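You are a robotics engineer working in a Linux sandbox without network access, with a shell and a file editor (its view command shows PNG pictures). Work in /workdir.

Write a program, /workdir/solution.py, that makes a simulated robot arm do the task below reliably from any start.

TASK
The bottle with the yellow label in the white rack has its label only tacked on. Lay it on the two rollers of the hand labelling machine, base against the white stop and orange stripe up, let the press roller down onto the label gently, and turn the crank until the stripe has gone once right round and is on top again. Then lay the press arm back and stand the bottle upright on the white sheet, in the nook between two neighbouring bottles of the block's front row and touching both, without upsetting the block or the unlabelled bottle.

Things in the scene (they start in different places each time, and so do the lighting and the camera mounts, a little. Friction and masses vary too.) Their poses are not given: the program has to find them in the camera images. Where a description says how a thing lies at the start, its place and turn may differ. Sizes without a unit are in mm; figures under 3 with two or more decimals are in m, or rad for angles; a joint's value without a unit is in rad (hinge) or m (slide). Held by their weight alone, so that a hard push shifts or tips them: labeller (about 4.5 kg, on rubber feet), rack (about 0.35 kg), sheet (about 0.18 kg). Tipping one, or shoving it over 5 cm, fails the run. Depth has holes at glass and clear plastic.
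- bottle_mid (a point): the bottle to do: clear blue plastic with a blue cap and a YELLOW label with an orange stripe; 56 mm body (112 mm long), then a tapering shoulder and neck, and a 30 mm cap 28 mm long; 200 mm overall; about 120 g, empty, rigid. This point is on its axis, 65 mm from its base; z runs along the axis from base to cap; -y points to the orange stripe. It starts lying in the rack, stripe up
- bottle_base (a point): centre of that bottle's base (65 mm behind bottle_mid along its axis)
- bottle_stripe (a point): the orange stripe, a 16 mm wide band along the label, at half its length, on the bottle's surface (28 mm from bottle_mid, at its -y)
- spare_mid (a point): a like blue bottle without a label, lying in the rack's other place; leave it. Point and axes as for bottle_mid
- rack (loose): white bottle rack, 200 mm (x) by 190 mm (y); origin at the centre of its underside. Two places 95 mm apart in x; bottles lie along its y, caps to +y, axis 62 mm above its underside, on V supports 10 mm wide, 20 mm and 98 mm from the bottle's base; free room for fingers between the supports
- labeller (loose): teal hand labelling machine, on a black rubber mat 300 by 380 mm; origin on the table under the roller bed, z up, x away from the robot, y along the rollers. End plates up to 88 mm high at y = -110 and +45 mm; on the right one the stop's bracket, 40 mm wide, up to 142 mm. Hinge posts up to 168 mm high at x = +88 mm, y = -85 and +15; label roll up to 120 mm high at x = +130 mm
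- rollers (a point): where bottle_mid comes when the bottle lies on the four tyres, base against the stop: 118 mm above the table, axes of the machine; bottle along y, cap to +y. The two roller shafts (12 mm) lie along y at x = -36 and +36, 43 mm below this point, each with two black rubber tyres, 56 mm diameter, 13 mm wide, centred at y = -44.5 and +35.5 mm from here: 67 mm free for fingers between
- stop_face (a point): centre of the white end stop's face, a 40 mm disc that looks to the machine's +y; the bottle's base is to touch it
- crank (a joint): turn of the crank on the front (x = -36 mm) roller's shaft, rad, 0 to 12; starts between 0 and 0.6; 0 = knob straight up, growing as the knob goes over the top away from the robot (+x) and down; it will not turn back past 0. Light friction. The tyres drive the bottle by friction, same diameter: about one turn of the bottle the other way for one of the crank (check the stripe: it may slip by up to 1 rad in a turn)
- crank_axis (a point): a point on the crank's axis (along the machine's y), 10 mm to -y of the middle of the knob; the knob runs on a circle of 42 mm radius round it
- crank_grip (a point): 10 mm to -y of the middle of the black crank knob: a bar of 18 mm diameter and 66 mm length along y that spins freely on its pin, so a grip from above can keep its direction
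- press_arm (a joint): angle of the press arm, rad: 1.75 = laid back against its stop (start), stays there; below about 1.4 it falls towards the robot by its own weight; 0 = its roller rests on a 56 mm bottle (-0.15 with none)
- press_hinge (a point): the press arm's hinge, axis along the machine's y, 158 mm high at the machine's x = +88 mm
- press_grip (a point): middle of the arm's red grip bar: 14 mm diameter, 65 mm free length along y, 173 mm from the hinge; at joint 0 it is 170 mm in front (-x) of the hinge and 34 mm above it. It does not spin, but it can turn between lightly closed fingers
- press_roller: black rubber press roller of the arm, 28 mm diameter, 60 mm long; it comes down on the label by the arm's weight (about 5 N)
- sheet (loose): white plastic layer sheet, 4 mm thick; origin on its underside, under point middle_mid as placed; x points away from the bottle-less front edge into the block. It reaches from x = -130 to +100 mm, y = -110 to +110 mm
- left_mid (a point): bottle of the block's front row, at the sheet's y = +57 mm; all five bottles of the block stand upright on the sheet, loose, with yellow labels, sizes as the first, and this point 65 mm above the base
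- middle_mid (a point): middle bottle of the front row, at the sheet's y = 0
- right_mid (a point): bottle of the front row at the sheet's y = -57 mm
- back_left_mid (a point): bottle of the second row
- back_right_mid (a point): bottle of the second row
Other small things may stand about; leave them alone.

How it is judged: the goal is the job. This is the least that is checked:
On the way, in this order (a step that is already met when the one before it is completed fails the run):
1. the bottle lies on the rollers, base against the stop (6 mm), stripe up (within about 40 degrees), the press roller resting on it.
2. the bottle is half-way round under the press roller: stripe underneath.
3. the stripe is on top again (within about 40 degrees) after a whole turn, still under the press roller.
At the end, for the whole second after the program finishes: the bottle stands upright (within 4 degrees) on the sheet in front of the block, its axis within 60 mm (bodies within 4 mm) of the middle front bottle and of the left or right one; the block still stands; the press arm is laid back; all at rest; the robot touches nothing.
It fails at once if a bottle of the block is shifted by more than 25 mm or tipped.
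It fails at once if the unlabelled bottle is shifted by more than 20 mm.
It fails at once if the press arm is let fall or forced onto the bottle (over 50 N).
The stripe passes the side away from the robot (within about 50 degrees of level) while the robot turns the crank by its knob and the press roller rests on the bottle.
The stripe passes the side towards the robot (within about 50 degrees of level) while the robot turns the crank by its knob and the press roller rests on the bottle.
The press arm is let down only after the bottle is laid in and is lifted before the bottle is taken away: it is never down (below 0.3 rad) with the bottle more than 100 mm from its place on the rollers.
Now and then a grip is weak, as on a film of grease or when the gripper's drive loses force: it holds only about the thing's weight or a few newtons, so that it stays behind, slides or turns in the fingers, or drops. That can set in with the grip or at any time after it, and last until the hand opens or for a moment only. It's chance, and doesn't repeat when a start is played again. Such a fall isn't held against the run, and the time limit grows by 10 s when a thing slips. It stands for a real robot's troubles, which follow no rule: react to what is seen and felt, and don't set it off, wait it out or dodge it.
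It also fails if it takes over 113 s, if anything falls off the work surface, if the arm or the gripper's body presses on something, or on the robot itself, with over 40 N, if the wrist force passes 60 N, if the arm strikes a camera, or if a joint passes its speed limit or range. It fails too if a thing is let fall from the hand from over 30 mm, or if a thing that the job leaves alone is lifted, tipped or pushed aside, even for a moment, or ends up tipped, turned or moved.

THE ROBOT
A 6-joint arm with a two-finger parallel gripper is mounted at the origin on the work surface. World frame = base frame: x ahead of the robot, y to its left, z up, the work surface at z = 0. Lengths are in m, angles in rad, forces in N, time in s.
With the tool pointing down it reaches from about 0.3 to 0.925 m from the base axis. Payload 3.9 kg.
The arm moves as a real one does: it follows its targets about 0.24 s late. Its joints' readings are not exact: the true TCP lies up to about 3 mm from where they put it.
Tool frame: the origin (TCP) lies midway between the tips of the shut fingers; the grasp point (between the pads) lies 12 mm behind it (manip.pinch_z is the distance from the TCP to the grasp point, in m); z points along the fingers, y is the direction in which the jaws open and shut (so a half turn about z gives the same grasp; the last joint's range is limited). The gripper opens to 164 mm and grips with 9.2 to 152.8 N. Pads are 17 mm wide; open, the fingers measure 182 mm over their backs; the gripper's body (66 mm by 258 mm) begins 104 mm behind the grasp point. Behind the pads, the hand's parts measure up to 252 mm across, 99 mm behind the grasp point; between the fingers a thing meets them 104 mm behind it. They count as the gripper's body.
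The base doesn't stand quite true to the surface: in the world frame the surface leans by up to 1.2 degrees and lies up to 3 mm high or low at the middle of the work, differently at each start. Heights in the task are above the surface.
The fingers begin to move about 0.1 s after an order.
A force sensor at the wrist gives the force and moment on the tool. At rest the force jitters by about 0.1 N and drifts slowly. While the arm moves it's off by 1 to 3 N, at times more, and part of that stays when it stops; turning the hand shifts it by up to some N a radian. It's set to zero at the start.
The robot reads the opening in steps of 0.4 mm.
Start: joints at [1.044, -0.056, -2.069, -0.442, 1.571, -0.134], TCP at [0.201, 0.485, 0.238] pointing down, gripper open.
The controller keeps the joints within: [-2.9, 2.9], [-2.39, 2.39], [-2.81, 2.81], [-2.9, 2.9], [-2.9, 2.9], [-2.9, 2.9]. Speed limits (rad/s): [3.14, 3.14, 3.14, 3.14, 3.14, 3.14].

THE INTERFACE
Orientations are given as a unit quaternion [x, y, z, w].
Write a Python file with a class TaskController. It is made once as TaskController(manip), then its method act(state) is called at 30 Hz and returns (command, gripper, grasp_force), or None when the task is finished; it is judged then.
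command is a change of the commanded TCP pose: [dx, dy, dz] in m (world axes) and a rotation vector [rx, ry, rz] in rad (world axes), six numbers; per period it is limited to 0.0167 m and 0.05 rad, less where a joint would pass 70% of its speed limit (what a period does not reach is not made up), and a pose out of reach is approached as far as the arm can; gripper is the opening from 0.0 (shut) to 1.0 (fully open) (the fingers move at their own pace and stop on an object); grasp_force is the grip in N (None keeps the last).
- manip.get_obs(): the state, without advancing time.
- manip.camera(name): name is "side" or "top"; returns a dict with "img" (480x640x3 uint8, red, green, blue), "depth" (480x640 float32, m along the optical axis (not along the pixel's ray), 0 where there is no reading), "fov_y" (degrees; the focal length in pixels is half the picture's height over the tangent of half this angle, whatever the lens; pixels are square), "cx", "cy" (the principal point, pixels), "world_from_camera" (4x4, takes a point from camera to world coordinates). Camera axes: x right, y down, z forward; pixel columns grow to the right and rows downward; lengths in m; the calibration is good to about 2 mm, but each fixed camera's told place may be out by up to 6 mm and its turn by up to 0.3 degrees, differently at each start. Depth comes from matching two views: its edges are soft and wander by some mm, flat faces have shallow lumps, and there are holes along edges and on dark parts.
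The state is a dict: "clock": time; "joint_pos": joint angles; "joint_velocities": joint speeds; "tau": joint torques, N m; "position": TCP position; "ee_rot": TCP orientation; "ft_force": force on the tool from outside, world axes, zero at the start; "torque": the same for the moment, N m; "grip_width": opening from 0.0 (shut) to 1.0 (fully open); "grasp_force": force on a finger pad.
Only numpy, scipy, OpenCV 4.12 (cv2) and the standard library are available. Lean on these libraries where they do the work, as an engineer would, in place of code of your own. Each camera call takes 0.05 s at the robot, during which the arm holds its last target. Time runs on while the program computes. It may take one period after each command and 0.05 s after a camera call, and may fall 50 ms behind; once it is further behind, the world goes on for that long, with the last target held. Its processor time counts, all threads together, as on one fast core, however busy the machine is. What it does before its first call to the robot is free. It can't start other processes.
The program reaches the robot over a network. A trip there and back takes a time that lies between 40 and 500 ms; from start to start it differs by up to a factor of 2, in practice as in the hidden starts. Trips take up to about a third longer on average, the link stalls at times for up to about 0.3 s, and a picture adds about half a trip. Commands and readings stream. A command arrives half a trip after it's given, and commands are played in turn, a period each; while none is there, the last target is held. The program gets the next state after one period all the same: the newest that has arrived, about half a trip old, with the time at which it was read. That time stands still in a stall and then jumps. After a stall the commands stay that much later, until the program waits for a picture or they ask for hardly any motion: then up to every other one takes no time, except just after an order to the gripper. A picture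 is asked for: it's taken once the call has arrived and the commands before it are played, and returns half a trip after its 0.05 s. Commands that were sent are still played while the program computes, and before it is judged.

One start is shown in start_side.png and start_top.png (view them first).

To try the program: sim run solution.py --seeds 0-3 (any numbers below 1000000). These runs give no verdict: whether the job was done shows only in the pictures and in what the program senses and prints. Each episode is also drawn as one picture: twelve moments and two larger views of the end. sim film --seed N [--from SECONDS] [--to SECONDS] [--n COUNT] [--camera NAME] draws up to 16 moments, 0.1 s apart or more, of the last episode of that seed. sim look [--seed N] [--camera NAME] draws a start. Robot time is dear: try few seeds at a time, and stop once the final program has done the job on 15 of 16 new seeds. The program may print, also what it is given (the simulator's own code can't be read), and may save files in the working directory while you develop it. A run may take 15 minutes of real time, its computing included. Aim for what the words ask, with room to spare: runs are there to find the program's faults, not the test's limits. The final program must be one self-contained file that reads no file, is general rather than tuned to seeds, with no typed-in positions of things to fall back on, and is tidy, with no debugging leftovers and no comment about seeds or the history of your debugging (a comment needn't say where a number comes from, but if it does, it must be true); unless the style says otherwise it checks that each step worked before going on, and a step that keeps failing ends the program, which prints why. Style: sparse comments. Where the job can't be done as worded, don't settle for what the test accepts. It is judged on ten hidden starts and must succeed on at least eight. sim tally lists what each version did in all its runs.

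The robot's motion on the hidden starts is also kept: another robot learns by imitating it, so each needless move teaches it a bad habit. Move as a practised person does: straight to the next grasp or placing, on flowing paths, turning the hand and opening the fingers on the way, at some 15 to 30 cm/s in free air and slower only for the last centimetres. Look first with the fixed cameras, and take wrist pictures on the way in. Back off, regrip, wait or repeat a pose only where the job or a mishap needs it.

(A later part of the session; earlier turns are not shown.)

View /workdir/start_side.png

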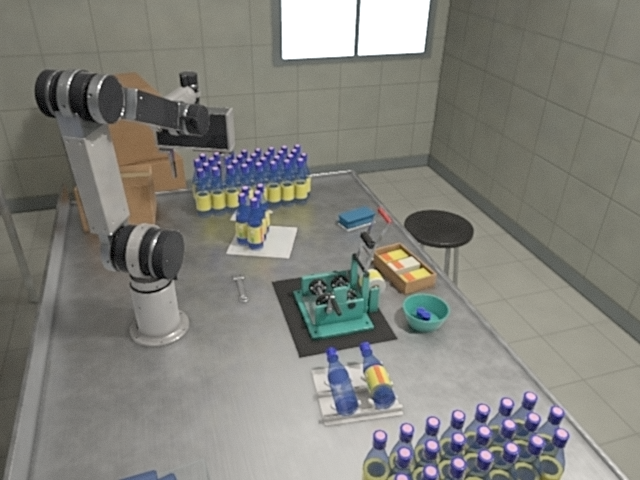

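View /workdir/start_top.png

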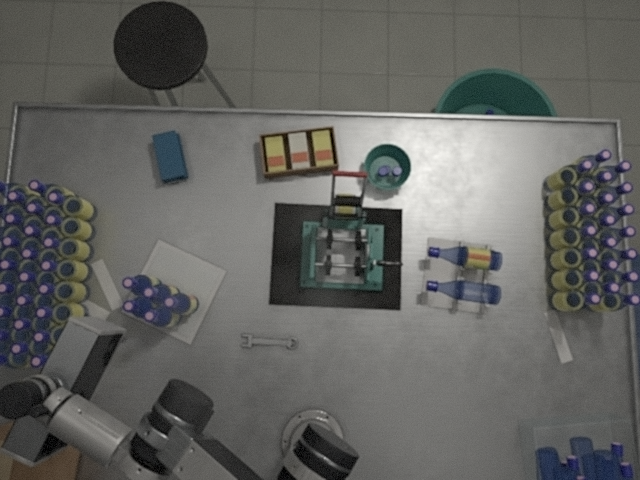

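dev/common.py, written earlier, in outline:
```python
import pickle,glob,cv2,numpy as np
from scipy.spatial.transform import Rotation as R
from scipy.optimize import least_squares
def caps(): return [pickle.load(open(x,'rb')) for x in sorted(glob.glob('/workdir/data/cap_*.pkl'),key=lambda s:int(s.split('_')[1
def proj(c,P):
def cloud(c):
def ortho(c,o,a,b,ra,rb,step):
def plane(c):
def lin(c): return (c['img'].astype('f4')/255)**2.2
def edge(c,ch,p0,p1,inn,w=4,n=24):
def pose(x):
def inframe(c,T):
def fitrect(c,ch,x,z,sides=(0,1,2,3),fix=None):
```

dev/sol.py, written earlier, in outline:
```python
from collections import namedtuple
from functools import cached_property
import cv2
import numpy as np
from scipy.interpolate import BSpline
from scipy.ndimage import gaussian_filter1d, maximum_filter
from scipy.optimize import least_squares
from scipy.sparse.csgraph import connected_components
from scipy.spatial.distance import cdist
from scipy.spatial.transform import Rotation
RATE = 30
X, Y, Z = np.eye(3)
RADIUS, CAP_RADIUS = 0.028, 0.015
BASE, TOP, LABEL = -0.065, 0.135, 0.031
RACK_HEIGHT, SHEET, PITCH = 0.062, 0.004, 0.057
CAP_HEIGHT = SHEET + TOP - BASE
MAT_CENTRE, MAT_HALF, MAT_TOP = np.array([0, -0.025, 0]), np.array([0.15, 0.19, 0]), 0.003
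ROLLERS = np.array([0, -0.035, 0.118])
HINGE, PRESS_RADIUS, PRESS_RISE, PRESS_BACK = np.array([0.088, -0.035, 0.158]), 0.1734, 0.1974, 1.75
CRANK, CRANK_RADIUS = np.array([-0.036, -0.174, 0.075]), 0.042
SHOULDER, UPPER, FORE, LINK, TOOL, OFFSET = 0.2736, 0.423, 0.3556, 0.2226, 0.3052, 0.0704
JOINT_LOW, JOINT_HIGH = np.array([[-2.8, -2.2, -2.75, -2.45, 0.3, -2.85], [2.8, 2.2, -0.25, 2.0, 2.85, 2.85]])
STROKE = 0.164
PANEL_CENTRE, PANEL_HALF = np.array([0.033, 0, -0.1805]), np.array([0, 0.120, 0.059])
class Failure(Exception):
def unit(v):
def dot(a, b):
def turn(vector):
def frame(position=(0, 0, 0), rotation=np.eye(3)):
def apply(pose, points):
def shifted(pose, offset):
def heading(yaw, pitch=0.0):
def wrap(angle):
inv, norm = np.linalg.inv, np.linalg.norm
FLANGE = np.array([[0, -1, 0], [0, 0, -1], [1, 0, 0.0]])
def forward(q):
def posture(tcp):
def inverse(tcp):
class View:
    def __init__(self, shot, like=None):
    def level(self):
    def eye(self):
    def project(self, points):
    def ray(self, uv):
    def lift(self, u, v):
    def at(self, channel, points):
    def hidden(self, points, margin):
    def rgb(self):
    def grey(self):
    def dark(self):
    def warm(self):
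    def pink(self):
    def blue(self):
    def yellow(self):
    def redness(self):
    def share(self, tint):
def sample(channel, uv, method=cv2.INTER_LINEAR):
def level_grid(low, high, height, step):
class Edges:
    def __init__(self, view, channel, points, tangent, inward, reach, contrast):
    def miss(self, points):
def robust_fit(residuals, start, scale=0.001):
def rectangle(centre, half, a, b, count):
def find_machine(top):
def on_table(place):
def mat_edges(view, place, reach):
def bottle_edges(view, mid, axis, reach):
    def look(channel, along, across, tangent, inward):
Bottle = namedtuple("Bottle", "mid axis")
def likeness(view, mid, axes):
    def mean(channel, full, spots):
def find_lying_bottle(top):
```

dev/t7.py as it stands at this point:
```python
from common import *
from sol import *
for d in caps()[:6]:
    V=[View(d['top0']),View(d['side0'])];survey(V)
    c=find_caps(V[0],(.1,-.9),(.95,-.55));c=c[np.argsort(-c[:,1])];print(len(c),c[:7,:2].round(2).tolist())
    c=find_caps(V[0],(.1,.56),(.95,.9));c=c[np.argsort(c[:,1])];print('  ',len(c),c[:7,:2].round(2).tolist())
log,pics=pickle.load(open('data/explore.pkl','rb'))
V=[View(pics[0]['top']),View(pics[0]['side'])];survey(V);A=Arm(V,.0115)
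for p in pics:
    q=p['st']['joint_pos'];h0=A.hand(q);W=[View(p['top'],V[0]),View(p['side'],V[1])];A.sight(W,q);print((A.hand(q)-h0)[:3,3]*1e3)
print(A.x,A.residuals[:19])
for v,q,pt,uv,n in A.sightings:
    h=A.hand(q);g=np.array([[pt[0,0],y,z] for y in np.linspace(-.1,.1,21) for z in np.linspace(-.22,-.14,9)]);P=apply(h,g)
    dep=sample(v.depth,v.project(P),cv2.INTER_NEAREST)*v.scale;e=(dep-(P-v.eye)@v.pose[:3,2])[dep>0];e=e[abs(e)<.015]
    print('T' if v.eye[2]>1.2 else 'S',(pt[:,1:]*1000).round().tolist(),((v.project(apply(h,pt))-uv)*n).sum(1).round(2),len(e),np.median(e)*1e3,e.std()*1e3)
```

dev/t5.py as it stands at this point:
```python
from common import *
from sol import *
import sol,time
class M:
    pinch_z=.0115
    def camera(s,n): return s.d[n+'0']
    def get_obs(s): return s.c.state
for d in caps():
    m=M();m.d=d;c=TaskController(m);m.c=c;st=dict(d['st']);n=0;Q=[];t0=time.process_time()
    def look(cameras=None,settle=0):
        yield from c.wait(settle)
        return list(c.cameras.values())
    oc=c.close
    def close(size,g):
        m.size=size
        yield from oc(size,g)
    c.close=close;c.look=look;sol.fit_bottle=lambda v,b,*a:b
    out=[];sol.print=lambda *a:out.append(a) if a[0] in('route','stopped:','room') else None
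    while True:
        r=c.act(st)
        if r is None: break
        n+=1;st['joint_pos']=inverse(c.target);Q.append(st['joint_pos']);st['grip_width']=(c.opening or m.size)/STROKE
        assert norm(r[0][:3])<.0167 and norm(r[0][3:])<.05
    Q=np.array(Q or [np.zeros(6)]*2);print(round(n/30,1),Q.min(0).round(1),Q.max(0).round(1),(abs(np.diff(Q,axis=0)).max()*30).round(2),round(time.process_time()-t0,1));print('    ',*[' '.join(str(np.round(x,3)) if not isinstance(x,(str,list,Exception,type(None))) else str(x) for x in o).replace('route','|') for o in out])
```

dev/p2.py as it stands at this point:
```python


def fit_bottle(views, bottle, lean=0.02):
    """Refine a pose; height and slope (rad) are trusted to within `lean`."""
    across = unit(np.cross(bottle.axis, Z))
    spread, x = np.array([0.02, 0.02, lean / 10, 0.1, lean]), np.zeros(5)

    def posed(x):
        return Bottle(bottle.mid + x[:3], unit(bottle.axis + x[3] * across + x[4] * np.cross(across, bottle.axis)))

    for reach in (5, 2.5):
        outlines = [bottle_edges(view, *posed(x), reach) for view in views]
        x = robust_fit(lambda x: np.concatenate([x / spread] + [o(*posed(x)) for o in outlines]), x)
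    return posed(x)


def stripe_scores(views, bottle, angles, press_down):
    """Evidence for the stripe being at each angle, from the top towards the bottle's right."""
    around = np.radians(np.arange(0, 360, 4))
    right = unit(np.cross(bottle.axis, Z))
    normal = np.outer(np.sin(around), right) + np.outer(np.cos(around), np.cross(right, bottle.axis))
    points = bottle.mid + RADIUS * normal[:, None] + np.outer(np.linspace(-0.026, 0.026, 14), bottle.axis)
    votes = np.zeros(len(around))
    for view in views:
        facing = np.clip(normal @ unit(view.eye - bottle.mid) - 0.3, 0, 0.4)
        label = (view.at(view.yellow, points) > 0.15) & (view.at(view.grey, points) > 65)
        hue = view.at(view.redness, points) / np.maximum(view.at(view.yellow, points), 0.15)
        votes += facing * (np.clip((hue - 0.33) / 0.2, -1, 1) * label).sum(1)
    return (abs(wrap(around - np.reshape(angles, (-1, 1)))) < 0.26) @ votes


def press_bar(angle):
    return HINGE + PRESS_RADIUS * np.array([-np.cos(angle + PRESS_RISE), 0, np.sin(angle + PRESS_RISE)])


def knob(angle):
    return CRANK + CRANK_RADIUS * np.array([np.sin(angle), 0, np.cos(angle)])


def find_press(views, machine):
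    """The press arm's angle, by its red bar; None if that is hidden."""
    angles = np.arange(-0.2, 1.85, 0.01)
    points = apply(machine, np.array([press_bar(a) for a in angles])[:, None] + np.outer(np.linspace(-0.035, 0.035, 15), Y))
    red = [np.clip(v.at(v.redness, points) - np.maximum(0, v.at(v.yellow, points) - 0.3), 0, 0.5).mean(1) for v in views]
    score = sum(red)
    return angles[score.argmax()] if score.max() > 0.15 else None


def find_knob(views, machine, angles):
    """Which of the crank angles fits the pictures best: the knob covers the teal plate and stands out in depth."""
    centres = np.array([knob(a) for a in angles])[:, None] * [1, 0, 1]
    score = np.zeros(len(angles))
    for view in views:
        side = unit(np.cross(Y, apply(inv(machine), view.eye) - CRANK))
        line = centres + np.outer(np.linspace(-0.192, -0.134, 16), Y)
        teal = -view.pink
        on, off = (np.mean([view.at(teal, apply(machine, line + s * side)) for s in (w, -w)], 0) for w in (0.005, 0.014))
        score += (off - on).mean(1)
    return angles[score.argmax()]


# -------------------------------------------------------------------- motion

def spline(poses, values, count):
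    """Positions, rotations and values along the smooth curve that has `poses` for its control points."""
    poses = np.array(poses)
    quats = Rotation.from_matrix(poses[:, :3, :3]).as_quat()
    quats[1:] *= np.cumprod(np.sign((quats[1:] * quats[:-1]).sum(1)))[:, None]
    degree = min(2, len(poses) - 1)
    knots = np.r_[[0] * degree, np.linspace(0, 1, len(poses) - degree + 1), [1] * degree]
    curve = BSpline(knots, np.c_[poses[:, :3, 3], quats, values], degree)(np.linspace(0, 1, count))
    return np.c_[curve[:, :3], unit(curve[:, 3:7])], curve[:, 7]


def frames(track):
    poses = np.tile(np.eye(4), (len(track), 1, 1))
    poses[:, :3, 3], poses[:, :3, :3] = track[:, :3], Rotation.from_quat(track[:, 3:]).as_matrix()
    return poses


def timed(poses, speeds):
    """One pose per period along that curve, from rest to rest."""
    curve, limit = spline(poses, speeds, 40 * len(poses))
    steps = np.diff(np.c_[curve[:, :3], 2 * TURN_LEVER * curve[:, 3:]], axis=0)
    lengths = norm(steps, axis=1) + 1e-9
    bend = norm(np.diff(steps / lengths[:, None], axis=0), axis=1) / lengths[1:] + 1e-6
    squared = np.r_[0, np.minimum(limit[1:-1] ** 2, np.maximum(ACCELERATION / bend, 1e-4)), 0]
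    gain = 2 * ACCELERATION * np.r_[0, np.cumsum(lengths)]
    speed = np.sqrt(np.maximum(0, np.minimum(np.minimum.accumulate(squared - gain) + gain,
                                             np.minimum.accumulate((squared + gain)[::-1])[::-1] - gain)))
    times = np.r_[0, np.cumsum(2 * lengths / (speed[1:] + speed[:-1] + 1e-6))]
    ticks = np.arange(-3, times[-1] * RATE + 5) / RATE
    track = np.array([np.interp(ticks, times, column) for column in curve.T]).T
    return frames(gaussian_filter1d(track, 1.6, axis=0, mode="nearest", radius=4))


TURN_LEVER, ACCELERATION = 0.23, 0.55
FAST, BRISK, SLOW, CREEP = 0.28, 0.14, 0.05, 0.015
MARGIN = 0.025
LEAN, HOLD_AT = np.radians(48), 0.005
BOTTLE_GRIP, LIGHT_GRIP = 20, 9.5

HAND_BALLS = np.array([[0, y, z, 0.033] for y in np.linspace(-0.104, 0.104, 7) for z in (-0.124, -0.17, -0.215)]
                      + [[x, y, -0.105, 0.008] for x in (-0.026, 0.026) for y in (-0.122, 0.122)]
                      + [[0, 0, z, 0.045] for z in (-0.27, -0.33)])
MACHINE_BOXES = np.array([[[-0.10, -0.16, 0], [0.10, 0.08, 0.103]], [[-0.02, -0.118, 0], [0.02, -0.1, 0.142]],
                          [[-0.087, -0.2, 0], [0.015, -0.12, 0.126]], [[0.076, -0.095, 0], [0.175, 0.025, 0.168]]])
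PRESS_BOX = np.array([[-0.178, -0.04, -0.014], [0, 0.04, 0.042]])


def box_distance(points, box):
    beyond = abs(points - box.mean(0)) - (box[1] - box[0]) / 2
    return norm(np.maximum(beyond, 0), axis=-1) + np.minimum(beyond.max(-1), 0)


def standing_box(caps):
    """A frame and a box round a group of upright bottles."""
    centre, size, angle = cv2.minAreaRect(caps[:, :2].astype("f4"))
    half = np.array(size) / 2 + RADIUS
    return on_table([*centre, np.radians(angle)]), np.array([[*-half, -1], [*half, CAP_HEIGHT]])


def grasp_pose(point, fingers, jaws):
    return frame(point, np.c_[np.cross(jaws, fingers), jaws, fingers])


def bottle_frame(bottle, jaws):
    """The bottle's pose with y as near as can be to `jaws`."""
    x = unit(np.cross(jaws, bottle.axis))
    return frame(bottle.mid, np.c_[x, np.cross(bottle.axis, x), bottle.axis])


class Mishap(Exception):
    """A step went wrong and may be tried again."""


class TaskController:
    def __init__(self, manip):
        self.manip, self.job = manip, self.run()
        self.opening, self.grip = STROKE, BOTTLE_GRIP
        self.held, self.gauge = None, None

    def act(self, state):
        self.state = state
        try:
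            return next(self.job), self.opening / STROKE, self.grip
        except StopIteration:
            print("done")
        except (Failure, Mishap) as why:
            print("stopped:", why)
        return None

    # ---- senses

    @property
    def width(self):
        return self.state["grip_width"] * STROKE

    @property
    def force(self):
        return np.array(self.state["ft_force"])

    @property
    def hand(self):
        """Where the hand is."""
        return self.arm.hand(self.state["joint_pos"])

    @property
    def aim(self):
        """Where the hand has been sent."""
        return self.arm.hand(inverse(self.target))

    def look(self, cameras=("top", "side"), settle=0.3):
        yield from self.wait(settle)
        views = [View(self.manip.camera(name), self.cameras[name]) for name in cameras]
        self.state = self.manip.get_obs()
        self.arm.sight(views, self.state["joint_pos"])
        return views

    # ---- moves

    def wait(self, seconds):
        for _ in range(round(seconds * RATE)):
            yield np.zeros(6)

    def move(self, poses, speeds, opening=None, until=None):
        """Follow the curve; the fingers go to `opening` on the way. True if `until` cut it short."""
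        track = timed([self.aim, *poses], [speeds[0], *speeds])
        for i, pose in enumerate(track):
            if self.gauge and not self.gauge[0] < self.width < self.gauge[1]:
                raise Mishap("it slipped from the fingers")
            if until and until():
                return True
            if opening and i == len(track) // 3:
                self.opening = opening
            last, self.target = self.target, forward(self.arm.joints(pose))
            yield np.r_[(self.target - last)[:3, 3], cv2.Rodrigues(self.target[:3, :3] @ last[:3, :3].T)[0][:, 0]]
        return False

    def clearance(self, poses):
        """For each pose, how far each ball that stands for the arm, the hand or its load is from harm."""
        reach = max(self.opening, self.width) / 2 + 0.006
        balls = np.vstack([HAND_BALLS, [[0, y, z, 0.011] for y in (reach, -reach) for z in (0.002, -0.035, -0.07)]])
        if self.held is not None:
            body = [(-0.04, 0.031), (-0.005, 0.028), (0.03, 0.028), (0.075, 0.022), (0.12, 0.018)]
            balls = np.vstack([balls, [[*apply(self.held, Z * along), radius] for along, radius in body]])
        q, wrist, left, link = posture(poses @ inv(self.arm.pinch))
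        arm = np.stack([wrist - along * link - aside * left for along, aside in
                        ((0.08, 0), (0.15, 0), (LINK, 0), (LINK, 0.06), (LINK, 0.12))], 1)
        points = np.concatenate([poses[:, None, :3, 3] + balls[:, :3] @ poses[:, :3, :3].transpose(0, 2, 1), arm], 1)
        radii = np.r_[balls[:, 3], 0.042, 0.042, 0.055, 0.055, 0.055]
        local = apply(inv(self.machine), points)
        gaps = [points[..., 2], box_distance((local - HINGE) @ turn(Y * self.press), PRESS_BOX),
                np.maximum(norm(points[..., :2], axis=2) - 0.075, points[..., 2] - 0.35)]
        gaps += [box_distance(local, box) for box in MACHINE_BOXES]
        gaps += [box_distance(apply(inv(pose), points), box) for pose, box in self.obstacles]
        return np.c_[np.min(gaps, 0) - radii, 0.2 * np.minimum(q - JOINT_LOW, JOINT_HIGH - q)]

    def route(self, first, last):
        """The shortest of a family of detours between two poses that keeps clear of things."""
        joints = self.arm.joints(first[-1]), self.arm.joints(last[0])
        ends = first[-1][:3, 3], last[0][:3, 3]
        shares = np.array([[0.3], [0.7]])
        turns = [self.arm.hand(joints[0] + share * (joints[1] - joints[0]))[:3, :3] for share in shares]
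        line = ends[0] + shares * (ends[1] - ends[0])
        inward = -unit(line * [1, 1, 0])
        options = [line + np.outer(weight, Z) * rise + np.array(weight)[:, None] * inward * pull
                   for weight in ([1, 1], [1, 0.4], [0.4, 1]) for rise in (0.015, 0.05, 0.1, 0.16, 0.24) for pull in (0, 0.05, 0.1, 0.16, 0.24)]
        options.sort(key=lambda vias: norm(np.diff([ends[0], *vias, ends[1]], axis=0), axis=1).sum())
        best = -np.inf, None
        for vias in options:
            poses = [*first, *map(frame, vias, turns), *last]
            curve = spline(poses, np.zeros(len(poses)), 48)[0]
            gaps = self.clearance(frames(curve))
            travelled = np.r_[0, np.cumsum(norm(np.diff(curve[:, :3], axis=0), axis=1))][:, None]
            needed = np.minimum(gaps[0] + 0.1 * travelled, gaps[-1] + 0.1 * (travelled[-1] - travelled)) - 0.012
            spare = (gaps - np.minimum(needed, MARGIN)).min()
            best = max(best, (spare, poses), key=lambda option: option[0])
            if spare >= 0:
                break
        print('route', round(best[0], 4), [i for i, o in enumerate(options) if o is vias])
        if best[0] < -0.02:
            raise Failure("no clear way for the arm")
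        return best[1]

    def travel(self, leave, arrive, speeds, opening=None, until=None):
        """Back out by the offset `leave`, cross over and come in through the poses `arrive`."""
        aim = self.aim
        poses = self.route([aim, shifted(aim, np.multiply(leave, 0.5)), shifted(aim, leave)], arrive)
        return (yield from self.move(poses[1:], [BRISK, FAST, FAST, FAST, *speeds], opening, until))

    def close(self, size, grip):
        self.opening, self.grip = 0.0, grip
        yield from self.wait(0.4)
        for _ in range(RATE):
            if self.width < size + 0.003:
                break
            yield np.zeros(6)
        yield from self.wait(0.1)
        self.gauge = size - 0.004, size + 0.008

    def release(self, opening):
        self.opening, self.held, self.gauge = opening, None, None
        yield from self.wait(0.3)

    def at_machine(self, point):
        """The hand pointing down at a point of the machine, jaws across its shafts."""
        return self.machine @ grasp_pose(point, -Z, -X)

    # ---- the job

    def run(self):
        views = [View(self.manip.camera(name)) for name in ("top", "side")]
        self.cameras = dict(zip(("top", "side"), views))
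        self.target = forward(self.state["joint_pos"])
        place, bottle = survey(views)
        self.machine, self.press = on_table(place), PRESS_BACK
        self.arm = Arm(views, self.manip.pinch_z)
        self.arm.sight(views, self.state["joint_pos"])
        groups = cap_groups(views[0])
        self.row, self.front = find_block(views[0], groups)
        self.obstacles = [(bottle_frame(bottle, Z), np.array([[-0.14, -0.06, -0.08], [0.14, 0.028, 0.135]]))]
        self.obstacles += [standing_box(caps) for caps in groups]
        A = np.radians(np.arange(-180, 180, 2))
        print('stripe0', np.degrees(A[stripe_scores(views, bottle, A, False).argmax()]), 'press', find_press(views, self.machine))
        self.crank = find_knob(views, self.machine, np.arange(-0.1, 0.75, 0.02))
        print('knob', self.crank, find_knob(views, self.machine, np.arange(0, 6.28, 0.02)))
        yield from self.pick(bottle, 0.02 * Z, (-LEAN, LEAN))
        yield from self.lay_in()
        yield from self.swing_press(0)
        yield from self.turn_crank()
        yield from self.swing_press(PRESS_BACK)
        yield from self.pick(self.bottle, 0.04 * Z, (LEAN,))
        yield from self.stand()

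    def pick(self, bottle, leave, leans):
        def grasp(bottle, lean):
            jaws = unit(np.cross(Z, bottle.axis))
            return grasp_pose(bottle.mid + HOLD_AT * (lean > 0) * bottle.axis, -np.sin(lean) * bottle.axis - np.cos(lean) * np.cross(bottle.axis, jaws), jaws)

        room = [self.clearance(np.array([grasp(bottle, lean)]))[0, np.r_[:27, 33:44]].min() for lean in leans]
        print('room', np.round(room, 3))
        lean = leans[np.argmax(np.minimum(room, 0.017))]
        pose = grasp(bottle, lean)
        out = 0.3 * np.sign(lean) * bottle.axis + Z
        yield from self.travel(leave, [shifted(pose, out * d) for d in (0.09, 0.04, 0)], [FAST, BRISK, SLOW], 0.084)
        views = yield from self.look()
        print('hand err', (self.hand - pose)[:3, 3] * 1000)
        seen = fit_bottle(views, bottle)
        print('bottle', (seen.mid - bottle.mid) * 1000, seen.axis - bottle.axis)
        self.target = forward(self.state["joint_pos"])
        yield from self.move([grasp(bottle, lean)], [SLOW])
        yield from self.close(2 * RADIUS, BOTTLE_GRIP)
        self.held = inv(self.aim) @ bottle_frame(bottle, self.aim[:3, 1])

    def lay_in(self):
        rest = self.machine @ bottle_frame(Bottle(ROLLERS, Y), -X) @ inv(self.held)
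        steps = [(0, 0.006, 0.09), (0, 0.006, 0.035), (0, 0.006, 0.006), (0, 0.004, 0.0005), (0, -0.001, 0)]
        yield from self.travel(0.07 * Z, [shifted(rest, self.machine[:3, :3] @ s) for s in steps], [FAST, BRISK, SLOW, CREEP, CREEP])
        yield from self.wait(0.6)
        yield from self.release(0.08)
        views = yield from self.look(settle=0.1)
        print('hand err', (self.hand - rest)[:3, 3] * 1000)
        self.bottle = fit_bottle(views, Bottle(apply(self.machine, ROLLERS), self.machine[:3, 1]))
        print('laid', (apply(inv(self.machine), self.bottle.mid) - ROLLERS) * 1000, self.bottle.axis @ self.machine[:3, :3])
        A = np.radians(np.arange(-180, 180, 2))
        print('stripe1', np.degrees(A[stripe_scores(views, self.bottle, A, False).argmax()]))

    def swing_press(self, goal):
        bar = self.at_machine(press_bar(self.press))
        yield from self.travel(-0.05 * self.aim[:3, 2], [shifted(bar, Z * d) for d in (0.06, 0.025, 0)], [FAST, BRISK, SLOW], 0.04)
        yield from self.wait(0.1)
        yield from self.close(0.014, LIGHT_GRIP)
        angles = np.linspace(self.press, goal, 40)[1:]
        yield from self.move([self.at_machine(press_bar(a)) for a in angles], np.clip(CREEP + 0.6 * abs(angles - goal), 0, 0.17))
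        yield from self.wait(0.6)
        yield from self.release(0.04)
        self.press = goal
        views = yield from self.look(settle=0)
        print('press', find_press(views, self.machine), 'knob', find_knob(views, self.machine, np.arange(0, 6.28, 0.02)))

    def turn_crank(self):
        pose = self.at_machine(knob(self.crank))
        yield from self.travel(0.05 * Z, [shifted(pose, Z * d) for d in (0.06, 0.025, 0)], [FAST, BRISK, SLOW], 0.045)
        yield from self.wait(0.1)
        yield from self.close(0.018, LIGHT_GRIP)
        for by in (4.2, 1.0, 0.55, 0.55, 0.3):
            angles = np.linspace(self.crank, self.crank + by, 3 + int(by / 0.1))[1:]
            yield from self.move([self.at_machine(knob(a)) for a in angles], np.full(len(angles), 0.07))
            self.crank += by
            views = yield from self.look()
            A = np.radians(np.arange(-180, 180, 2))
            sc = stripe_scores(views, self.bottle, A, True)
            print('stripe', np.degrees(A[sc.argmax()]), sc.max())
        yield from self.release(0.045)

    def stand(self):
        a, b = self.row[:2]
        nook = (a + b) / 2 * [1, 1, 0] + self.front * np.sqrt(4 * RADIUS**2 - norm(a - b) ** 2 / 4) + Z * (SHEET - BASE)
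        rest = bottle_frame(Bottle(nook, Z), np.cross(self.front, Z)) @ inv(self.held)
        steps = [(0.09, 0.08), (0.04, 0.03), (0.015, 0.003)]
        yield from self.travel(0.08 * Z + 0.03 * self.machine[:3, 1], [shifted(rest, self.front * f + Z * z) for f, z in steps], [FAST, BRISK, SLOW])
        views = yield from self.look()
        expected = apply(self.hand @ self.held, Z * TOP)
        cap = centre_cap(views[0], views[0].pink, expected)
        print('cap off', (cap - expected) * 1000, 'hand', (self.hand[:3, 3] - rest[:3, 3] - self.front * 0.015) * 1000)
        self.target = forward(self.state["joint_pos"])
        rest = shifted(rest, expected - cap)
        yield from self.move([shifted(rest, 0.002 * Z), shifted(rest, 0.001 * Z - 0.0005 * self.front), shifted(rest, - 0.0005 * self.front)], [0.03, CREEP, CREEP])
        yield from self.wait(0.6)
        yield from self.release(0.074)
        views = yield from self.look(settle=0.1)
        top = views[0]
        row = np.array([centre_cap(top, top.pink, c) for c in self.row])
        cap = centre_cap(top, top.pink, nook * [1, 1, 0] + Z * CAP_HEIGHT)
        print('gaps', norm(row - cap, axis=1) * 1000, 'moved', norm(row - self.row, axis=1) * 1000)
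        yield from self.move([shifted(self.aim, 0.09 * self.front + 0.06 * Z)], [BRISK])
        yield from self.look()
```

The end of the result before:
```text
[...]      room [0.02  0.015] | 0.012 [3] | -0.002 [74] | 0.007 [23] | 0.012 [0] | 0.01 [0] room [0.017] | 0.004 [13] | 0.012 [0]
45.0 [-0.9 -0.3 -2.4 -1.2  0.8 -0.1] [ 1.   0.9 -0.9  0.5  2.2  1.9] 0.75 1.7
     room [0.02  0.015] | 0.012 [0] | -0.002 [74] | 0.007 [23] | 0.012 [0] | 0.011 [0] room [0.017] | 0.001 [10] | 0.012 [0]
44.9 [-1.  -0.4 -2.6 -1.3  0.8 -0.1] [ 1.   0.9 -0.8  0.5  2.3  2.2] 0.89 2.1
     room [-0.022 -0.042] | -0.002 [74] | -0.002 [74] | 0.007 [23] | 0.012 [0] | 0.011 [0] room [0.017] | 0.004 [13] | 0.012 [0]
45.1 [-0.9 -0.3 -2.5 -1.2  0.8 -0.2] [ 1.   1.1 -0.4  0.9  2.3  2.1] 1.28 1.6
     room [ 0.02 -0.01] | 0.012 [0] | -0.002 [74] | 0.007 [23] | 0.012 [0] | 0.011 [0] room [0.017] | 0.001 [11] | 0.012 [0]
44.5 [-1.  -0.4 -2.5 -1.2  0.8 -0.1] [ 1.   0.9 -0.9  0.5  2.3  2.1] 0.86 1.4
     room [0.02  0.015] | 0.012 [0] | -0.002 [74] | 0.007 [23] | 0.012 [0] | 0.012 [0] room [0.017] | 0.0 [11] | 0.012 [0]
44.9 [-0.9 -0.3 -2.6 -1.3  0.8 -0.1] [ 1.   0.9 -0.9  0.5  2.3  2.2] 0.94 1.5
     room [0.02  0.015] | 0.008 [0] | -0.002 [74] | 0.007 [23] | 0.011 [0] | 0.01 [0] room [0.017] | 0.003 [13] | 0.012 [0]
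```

```bash
cd /workdir; cat > dev/t7.py <<'E'
from common import *
from sol import *
for d in caps():
    V=[View(d['top0']),View(d['side0'])];survey(V)
    print([(len(g),g.min(0)[:2].round(2).tolist(),g.max(0)[:2].round(2).tolist(),standing_box(g)[0][:2,0].round(2).tolist()) for g in cap_groups(V[0])])
E
OPENBLAS_NUM_THREADS=1 python3 dev/t7.py
```

```text
[(20, [0.22, 0.67], [0.65, 0.85], [0.96, 0.28]), (1, [0.25, 0.83], [0.25, 0.83], [1.0, 0.0]), (22, [0.4, -0.84], [0.77, -0.69], [1.0, 0.0]), (5, [0.4, 0.41], [0.48, 0.52], [0.25, 0.97])]
[(29, [0.22, 0.66], [0.66, 0.84], [1.0, 0.0]), (21, [0.4, -0.85], [0.77, -0.7], [1.0, 0.0]), (5, [0.41, 0.38], [0.49, 0.47], [0.53, 0.85])]
[(27, [0.22, 0.67], [0.66, 0.84], [0.03, 1.0]), (26, [0.4, -0.85], [0.78, -0.7], [1.0, 0.0]), (5, [0.48, 0.32], [0.55, 0.43], [0.38, 0.92])]
[(32, [0.23, 0.67], [0.66, 0.85], [0.0, 1.0]), (22, [0.41, -0.85], [0.78, -0.69], [1.0, 0.0]), (5, [0.42, 0.37], [0.51, 0.47], [0.5, 0.87])]
[(30, [0.22, 0.67], [0.65, 0.85], [0.01, 1.0]), (5, [0.33, 0.41], [0.42, 0.51], [0.56, 0.83]), (24, [0.4, -0.85], [0.77, -0.7], [1.0, 0.0])]
[(27, [0.22, 0.67], [0.66, 0.85], [0.01, 1.0]), (22, [0.4, -0.85], [0.78, -0.7], [1.0, 0.0]), (5, [0.48, 0.34], [0.55, 0.45], [0.36, 0.93])]
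[(29, [0.22, 0.67], [0.65, 0.85], [1.0, 0.02]), (5, [0.36, 0.42], [0.44, 0.52], [0.4, 0.91]), (16, [0.4, -0.85], [0.78, -0.7], [0.96, 0.29])]
[(23, [0.22, 0.67], [0.65, 0.83], [1.0, 0.01]), (5, [0.37, 0.38], [0.45, 0.49], [0.3, 0.95]), (21, [0.4, -0.85], [0.78, -0.7], [1.0, 0.01])]
[(28, [0.22, 0.66], [0.65, 0.85], [0.0, 1.0]), (24, [0.4, -0.85], [0.77, -0.7], [1.0, 0.0]), (5, [0.43, 0.4], [0.52, 0.5], [0.59, 0.8])]
[(30, [0.22, 0.67], [0.66, 0.85], [0.0, 1.0]), (14, [0.4, -0.75], [0.78, -0.69], [0.0, 1.0]), (5, [0.46, 0.36], [0.54, 0.46], [0.53, 0.85])]
[(34, [0.21, 0.67], [0.65, 0.85], [1.0, 0.01]), (17, [0.4, -0.85], [0.78, -0.69], [0.31, 0.95]), (5, [0.45, 0.32], [0.53, 0.42], [0.32, 0.95])]
[(34, [0.22, 0.67], [0.65, 0.85], [0.0, 1.0]), (18, [0.4, -0.83], [0.78, -0.69], [1.0, 0.01]), (5, [0.43, 0.34], [0.52, 0.44], [0.59, 0.81])]
[(26, [0.22, 0.67], [0.66, 0.82], [1.0, 0.0]), (19, [0.4, -0.85], [0.78, -0.7], [0.28, 0.96]), (5, [0.43, 0.37], [0.5, 0.47], [0.32, 0.95])]
[(27, [0.22, 0.67], [0.65, 0.83], [1.0, 0.0]), (15, [0.4, -0.79], [0.78, -0.7], [0.15, 0.99]), (5, [0.45, 0.36], [0.54, 0.45], [0.55, 0.84])]
```

```bash
cd /workdir; python3 - <<'E'
s=open('dev/p2.py').read()
a=s.index("def standing_box");b=s.index("def grasp_pose(")
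s=s[:a]+s[b:]
s=s.replace("        self.obstacles += [standing_box(caps) for caps in groups]\n","        self.standing = np.vstack(groups)[:, :2]\n")
s=s.replace("        return np.c_[np.min(gaps, 0) - radii","""        beside = cdist(points[..., :2].reshape(-1, 2), self.standing).min(1).reshape(points.shape[:2])
        gaps += [np.hypot(np.maximum(0, beside - radius), np.maximum(0, points[..., 2] - height))
                 for radius, height in ((RADIUS, 0.15), (CAP_RADIUS, CAP_HEIGHT))]
        return np.c_[np.min(gaps, 0) - radii""")
s=s.replace("curve = spline(poses, np.zeros(len(poses)), 48)[0]","curve = spline([start, first[-1], *poses[len(first):-len(last)], last[0], end], np.zeros(6), 36)[0]")
s=s.replace("        best = -np.inf, None\n        for vias","        start, end = (frame((a + b)[:3, 3] / 2, a[:3, :3]) for a, b in (first[-2:], last[:2]))\n        best = -np.inf, None\n        for vias")
open('dev/p2.py','w').write(s)
E
cat dev/p1.py dev/p2.py > dev/sol.py; OPENBLAS_NUM_THREADS=1 python3 dev/t5.py
```

```text
45.5 [-0.9 -0.3 -2.6 -1.3  0.8 -0.1] [ 1.   0.9 -0.8  0.5  2.3  2.1] 0.88 1.3
     room [0.02  0.015] | 0.012 [0] | 0.005 [0] | 0.003 [23] | 0.002 [1] | 0.007 [0] room [0.017] | 0.0 [18] | 0.004 [3]
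45.2 [-1.  -0.4 -2.6 -1.3  0.8 -0.2] [ 1.   0.9 -0.8  0.7  2.3  2.1] 0.97 1.3
     room [ 0.014 -0.006] | 0.012 [0] | 0.003 [2] | 0.003 [23] | 0.003 [1] | 0.005 [0] room [0.017] | 0.0 [18] | 0.008 [0]
44.8 [-1.  -0.3 -2.4 -1.2  0.8 -0.1] [ 1.   0.9 -0.8  0.5  2.3  1.9] 0.85 1.3
     room [0.02  0.015] | 0.012 [0] | 0.004 [0] | 0.0 [23] | 0.002 [1] | 0.006 [0] room [0.017] | 0.001 [18] | 0.001 [3]
46.2 [-1.2 -0.5 -2.5 -1.3  0.8 -0.1] [ 1.   0.7 -1.3  0.3  2.3  2.1] 0.82 1.3
     room [0.016 0.015] | 0.012 [0] | 0.001 [0] | 0.005 [23] | 0.002 [1] | 0.005 [0] room [0.017] | 0.0 [18] | 0.005 [0]
45.0 [-1.1 -0.5 -2.5 -1.2  0.8 -0.1] [ 1.   0.5 -1.2  0.3  2.3  2.2] 0.82 1.4
     room [0.02  0.015] | 0.012 [0] | 0.006 [0] | 0.006 [23] | 0.003 [1] | 0.007 [0] room [0.017] | 0.001 [18] | 0.002 [0]
45.2 [-1.1 -0.4 -2.5 -1.3  0.8 -0.1] [ 1.   1.  -0.6  0.6  2.3  2.1] 0.91 1.4
     room [0.02  0.015] | 0.012 [0] | 0.004 [0] | 0.003 [23] | 0.002 [1] | 0.005 [0] room [0.017] | 0.0 [18] | 0.0 [3]
46.2 [-1.1 -0.4 -2.5 -1.3  0.8 -0.1] [ 1.   0.8 -1.2  0.3  2.4  2.2] 0.85 1.4
     room [0.02  0.015] | 0.012 [0] | 0.001 [1] | 0.006 [23] | 0.003 [1] | 0.004 [0] room [0.017] | 0.001 [18] | 0.005 [0]
45.0 [-0.9 -0.3 -2.6 -1.3  0.8 -0.1] [ 1.   0.7 -1.2  0.5  2.3  2.2] 0.9 1.3
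     room [ 0.02 -0.01] | 0.012 [0] | 0.0 [0] | 0.005 [23] | 0.002 [1] | 0.006 [0] room [0.017] | 0.0 [18] | 0.001 [0]
45.8 [-0.9 -0.3 -2.6 -1.3  0.8 -0.1] [ 1.   0.8 -1.1  0.4  2.3  2.2] 0.87 1.3
     room [0.02  0.015] | 0.006 [0] | 0.003 [3] | 0.004 [23] | 0.002 [1] | 0.007 [0] room [0.017] | 0.0 [18] | 0.002 [0]
45.5 [-0.9 -0.3 -2.4 -1.2  0.8 -0.1] [ 1.   0.9 -0.9  0.5  2.2  1.9] 0.88 1.3
     room [0.02  0.015] | 0.012 [0] | 0.004 [0] | 0.006 [39] | 0.003 [1] | 0.003 [0] room [0.017] | 0.001 [18] | 0.005 [5]
45.1 [-1.  -0.4 -2.6 -1.3  0.8 -0.1] [ 1.   0.9 -0.8  0.5  2.3  2.2] 0.94 1.3
     room [ 0.02  -0.042] | 0.012 [0] | 0.003 [0] | 0.004 [23] | 0.003 [1] | 0.003 [0] room [0.017] | 0.0 [18] | 0.001 [3]
45.2 [-0.9 -0.3 -2.5 -1.2  0.8 -0.2] [ 1.   1.1 -0.4  0.9  2.3  2.1] 1.28 1.3
     room [ 0.02 -0.01] | 0.012 [0] | 0.002 [2] | 0.003 [23] | 0.003 [1] | 0.004 [0] room [0.017] | 0.0 [18] | 0.002 [0]
44.7 [-1.  -0.4 -2.5 -1.2  0.8 -0.1] [ 1.   0.9 -0.9  0.5  2.3  2.1] 0.86 1.3
     room [0.02  0.015] | 0.012 [0] | 0.003 [0] | 0.005 [23] | 0.003 [1] | 0.003 [0] room [0.017] | 0.001 [18] | 0.005 [0]
45.1 [-0.9 -0.3 -2.6 -1.3  0.8 -0.1] [ 1.   0.9 -0.9  0.5  2.3  2.2] 0.9 1.7
     room [0.02  0.015] | 0.011 [0] | 0.002 [5] | 0.005 [23] | 0.002 [1] | 0.007 [0] room [0.017] | 0.0 [18] | 0.006 [7]
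```

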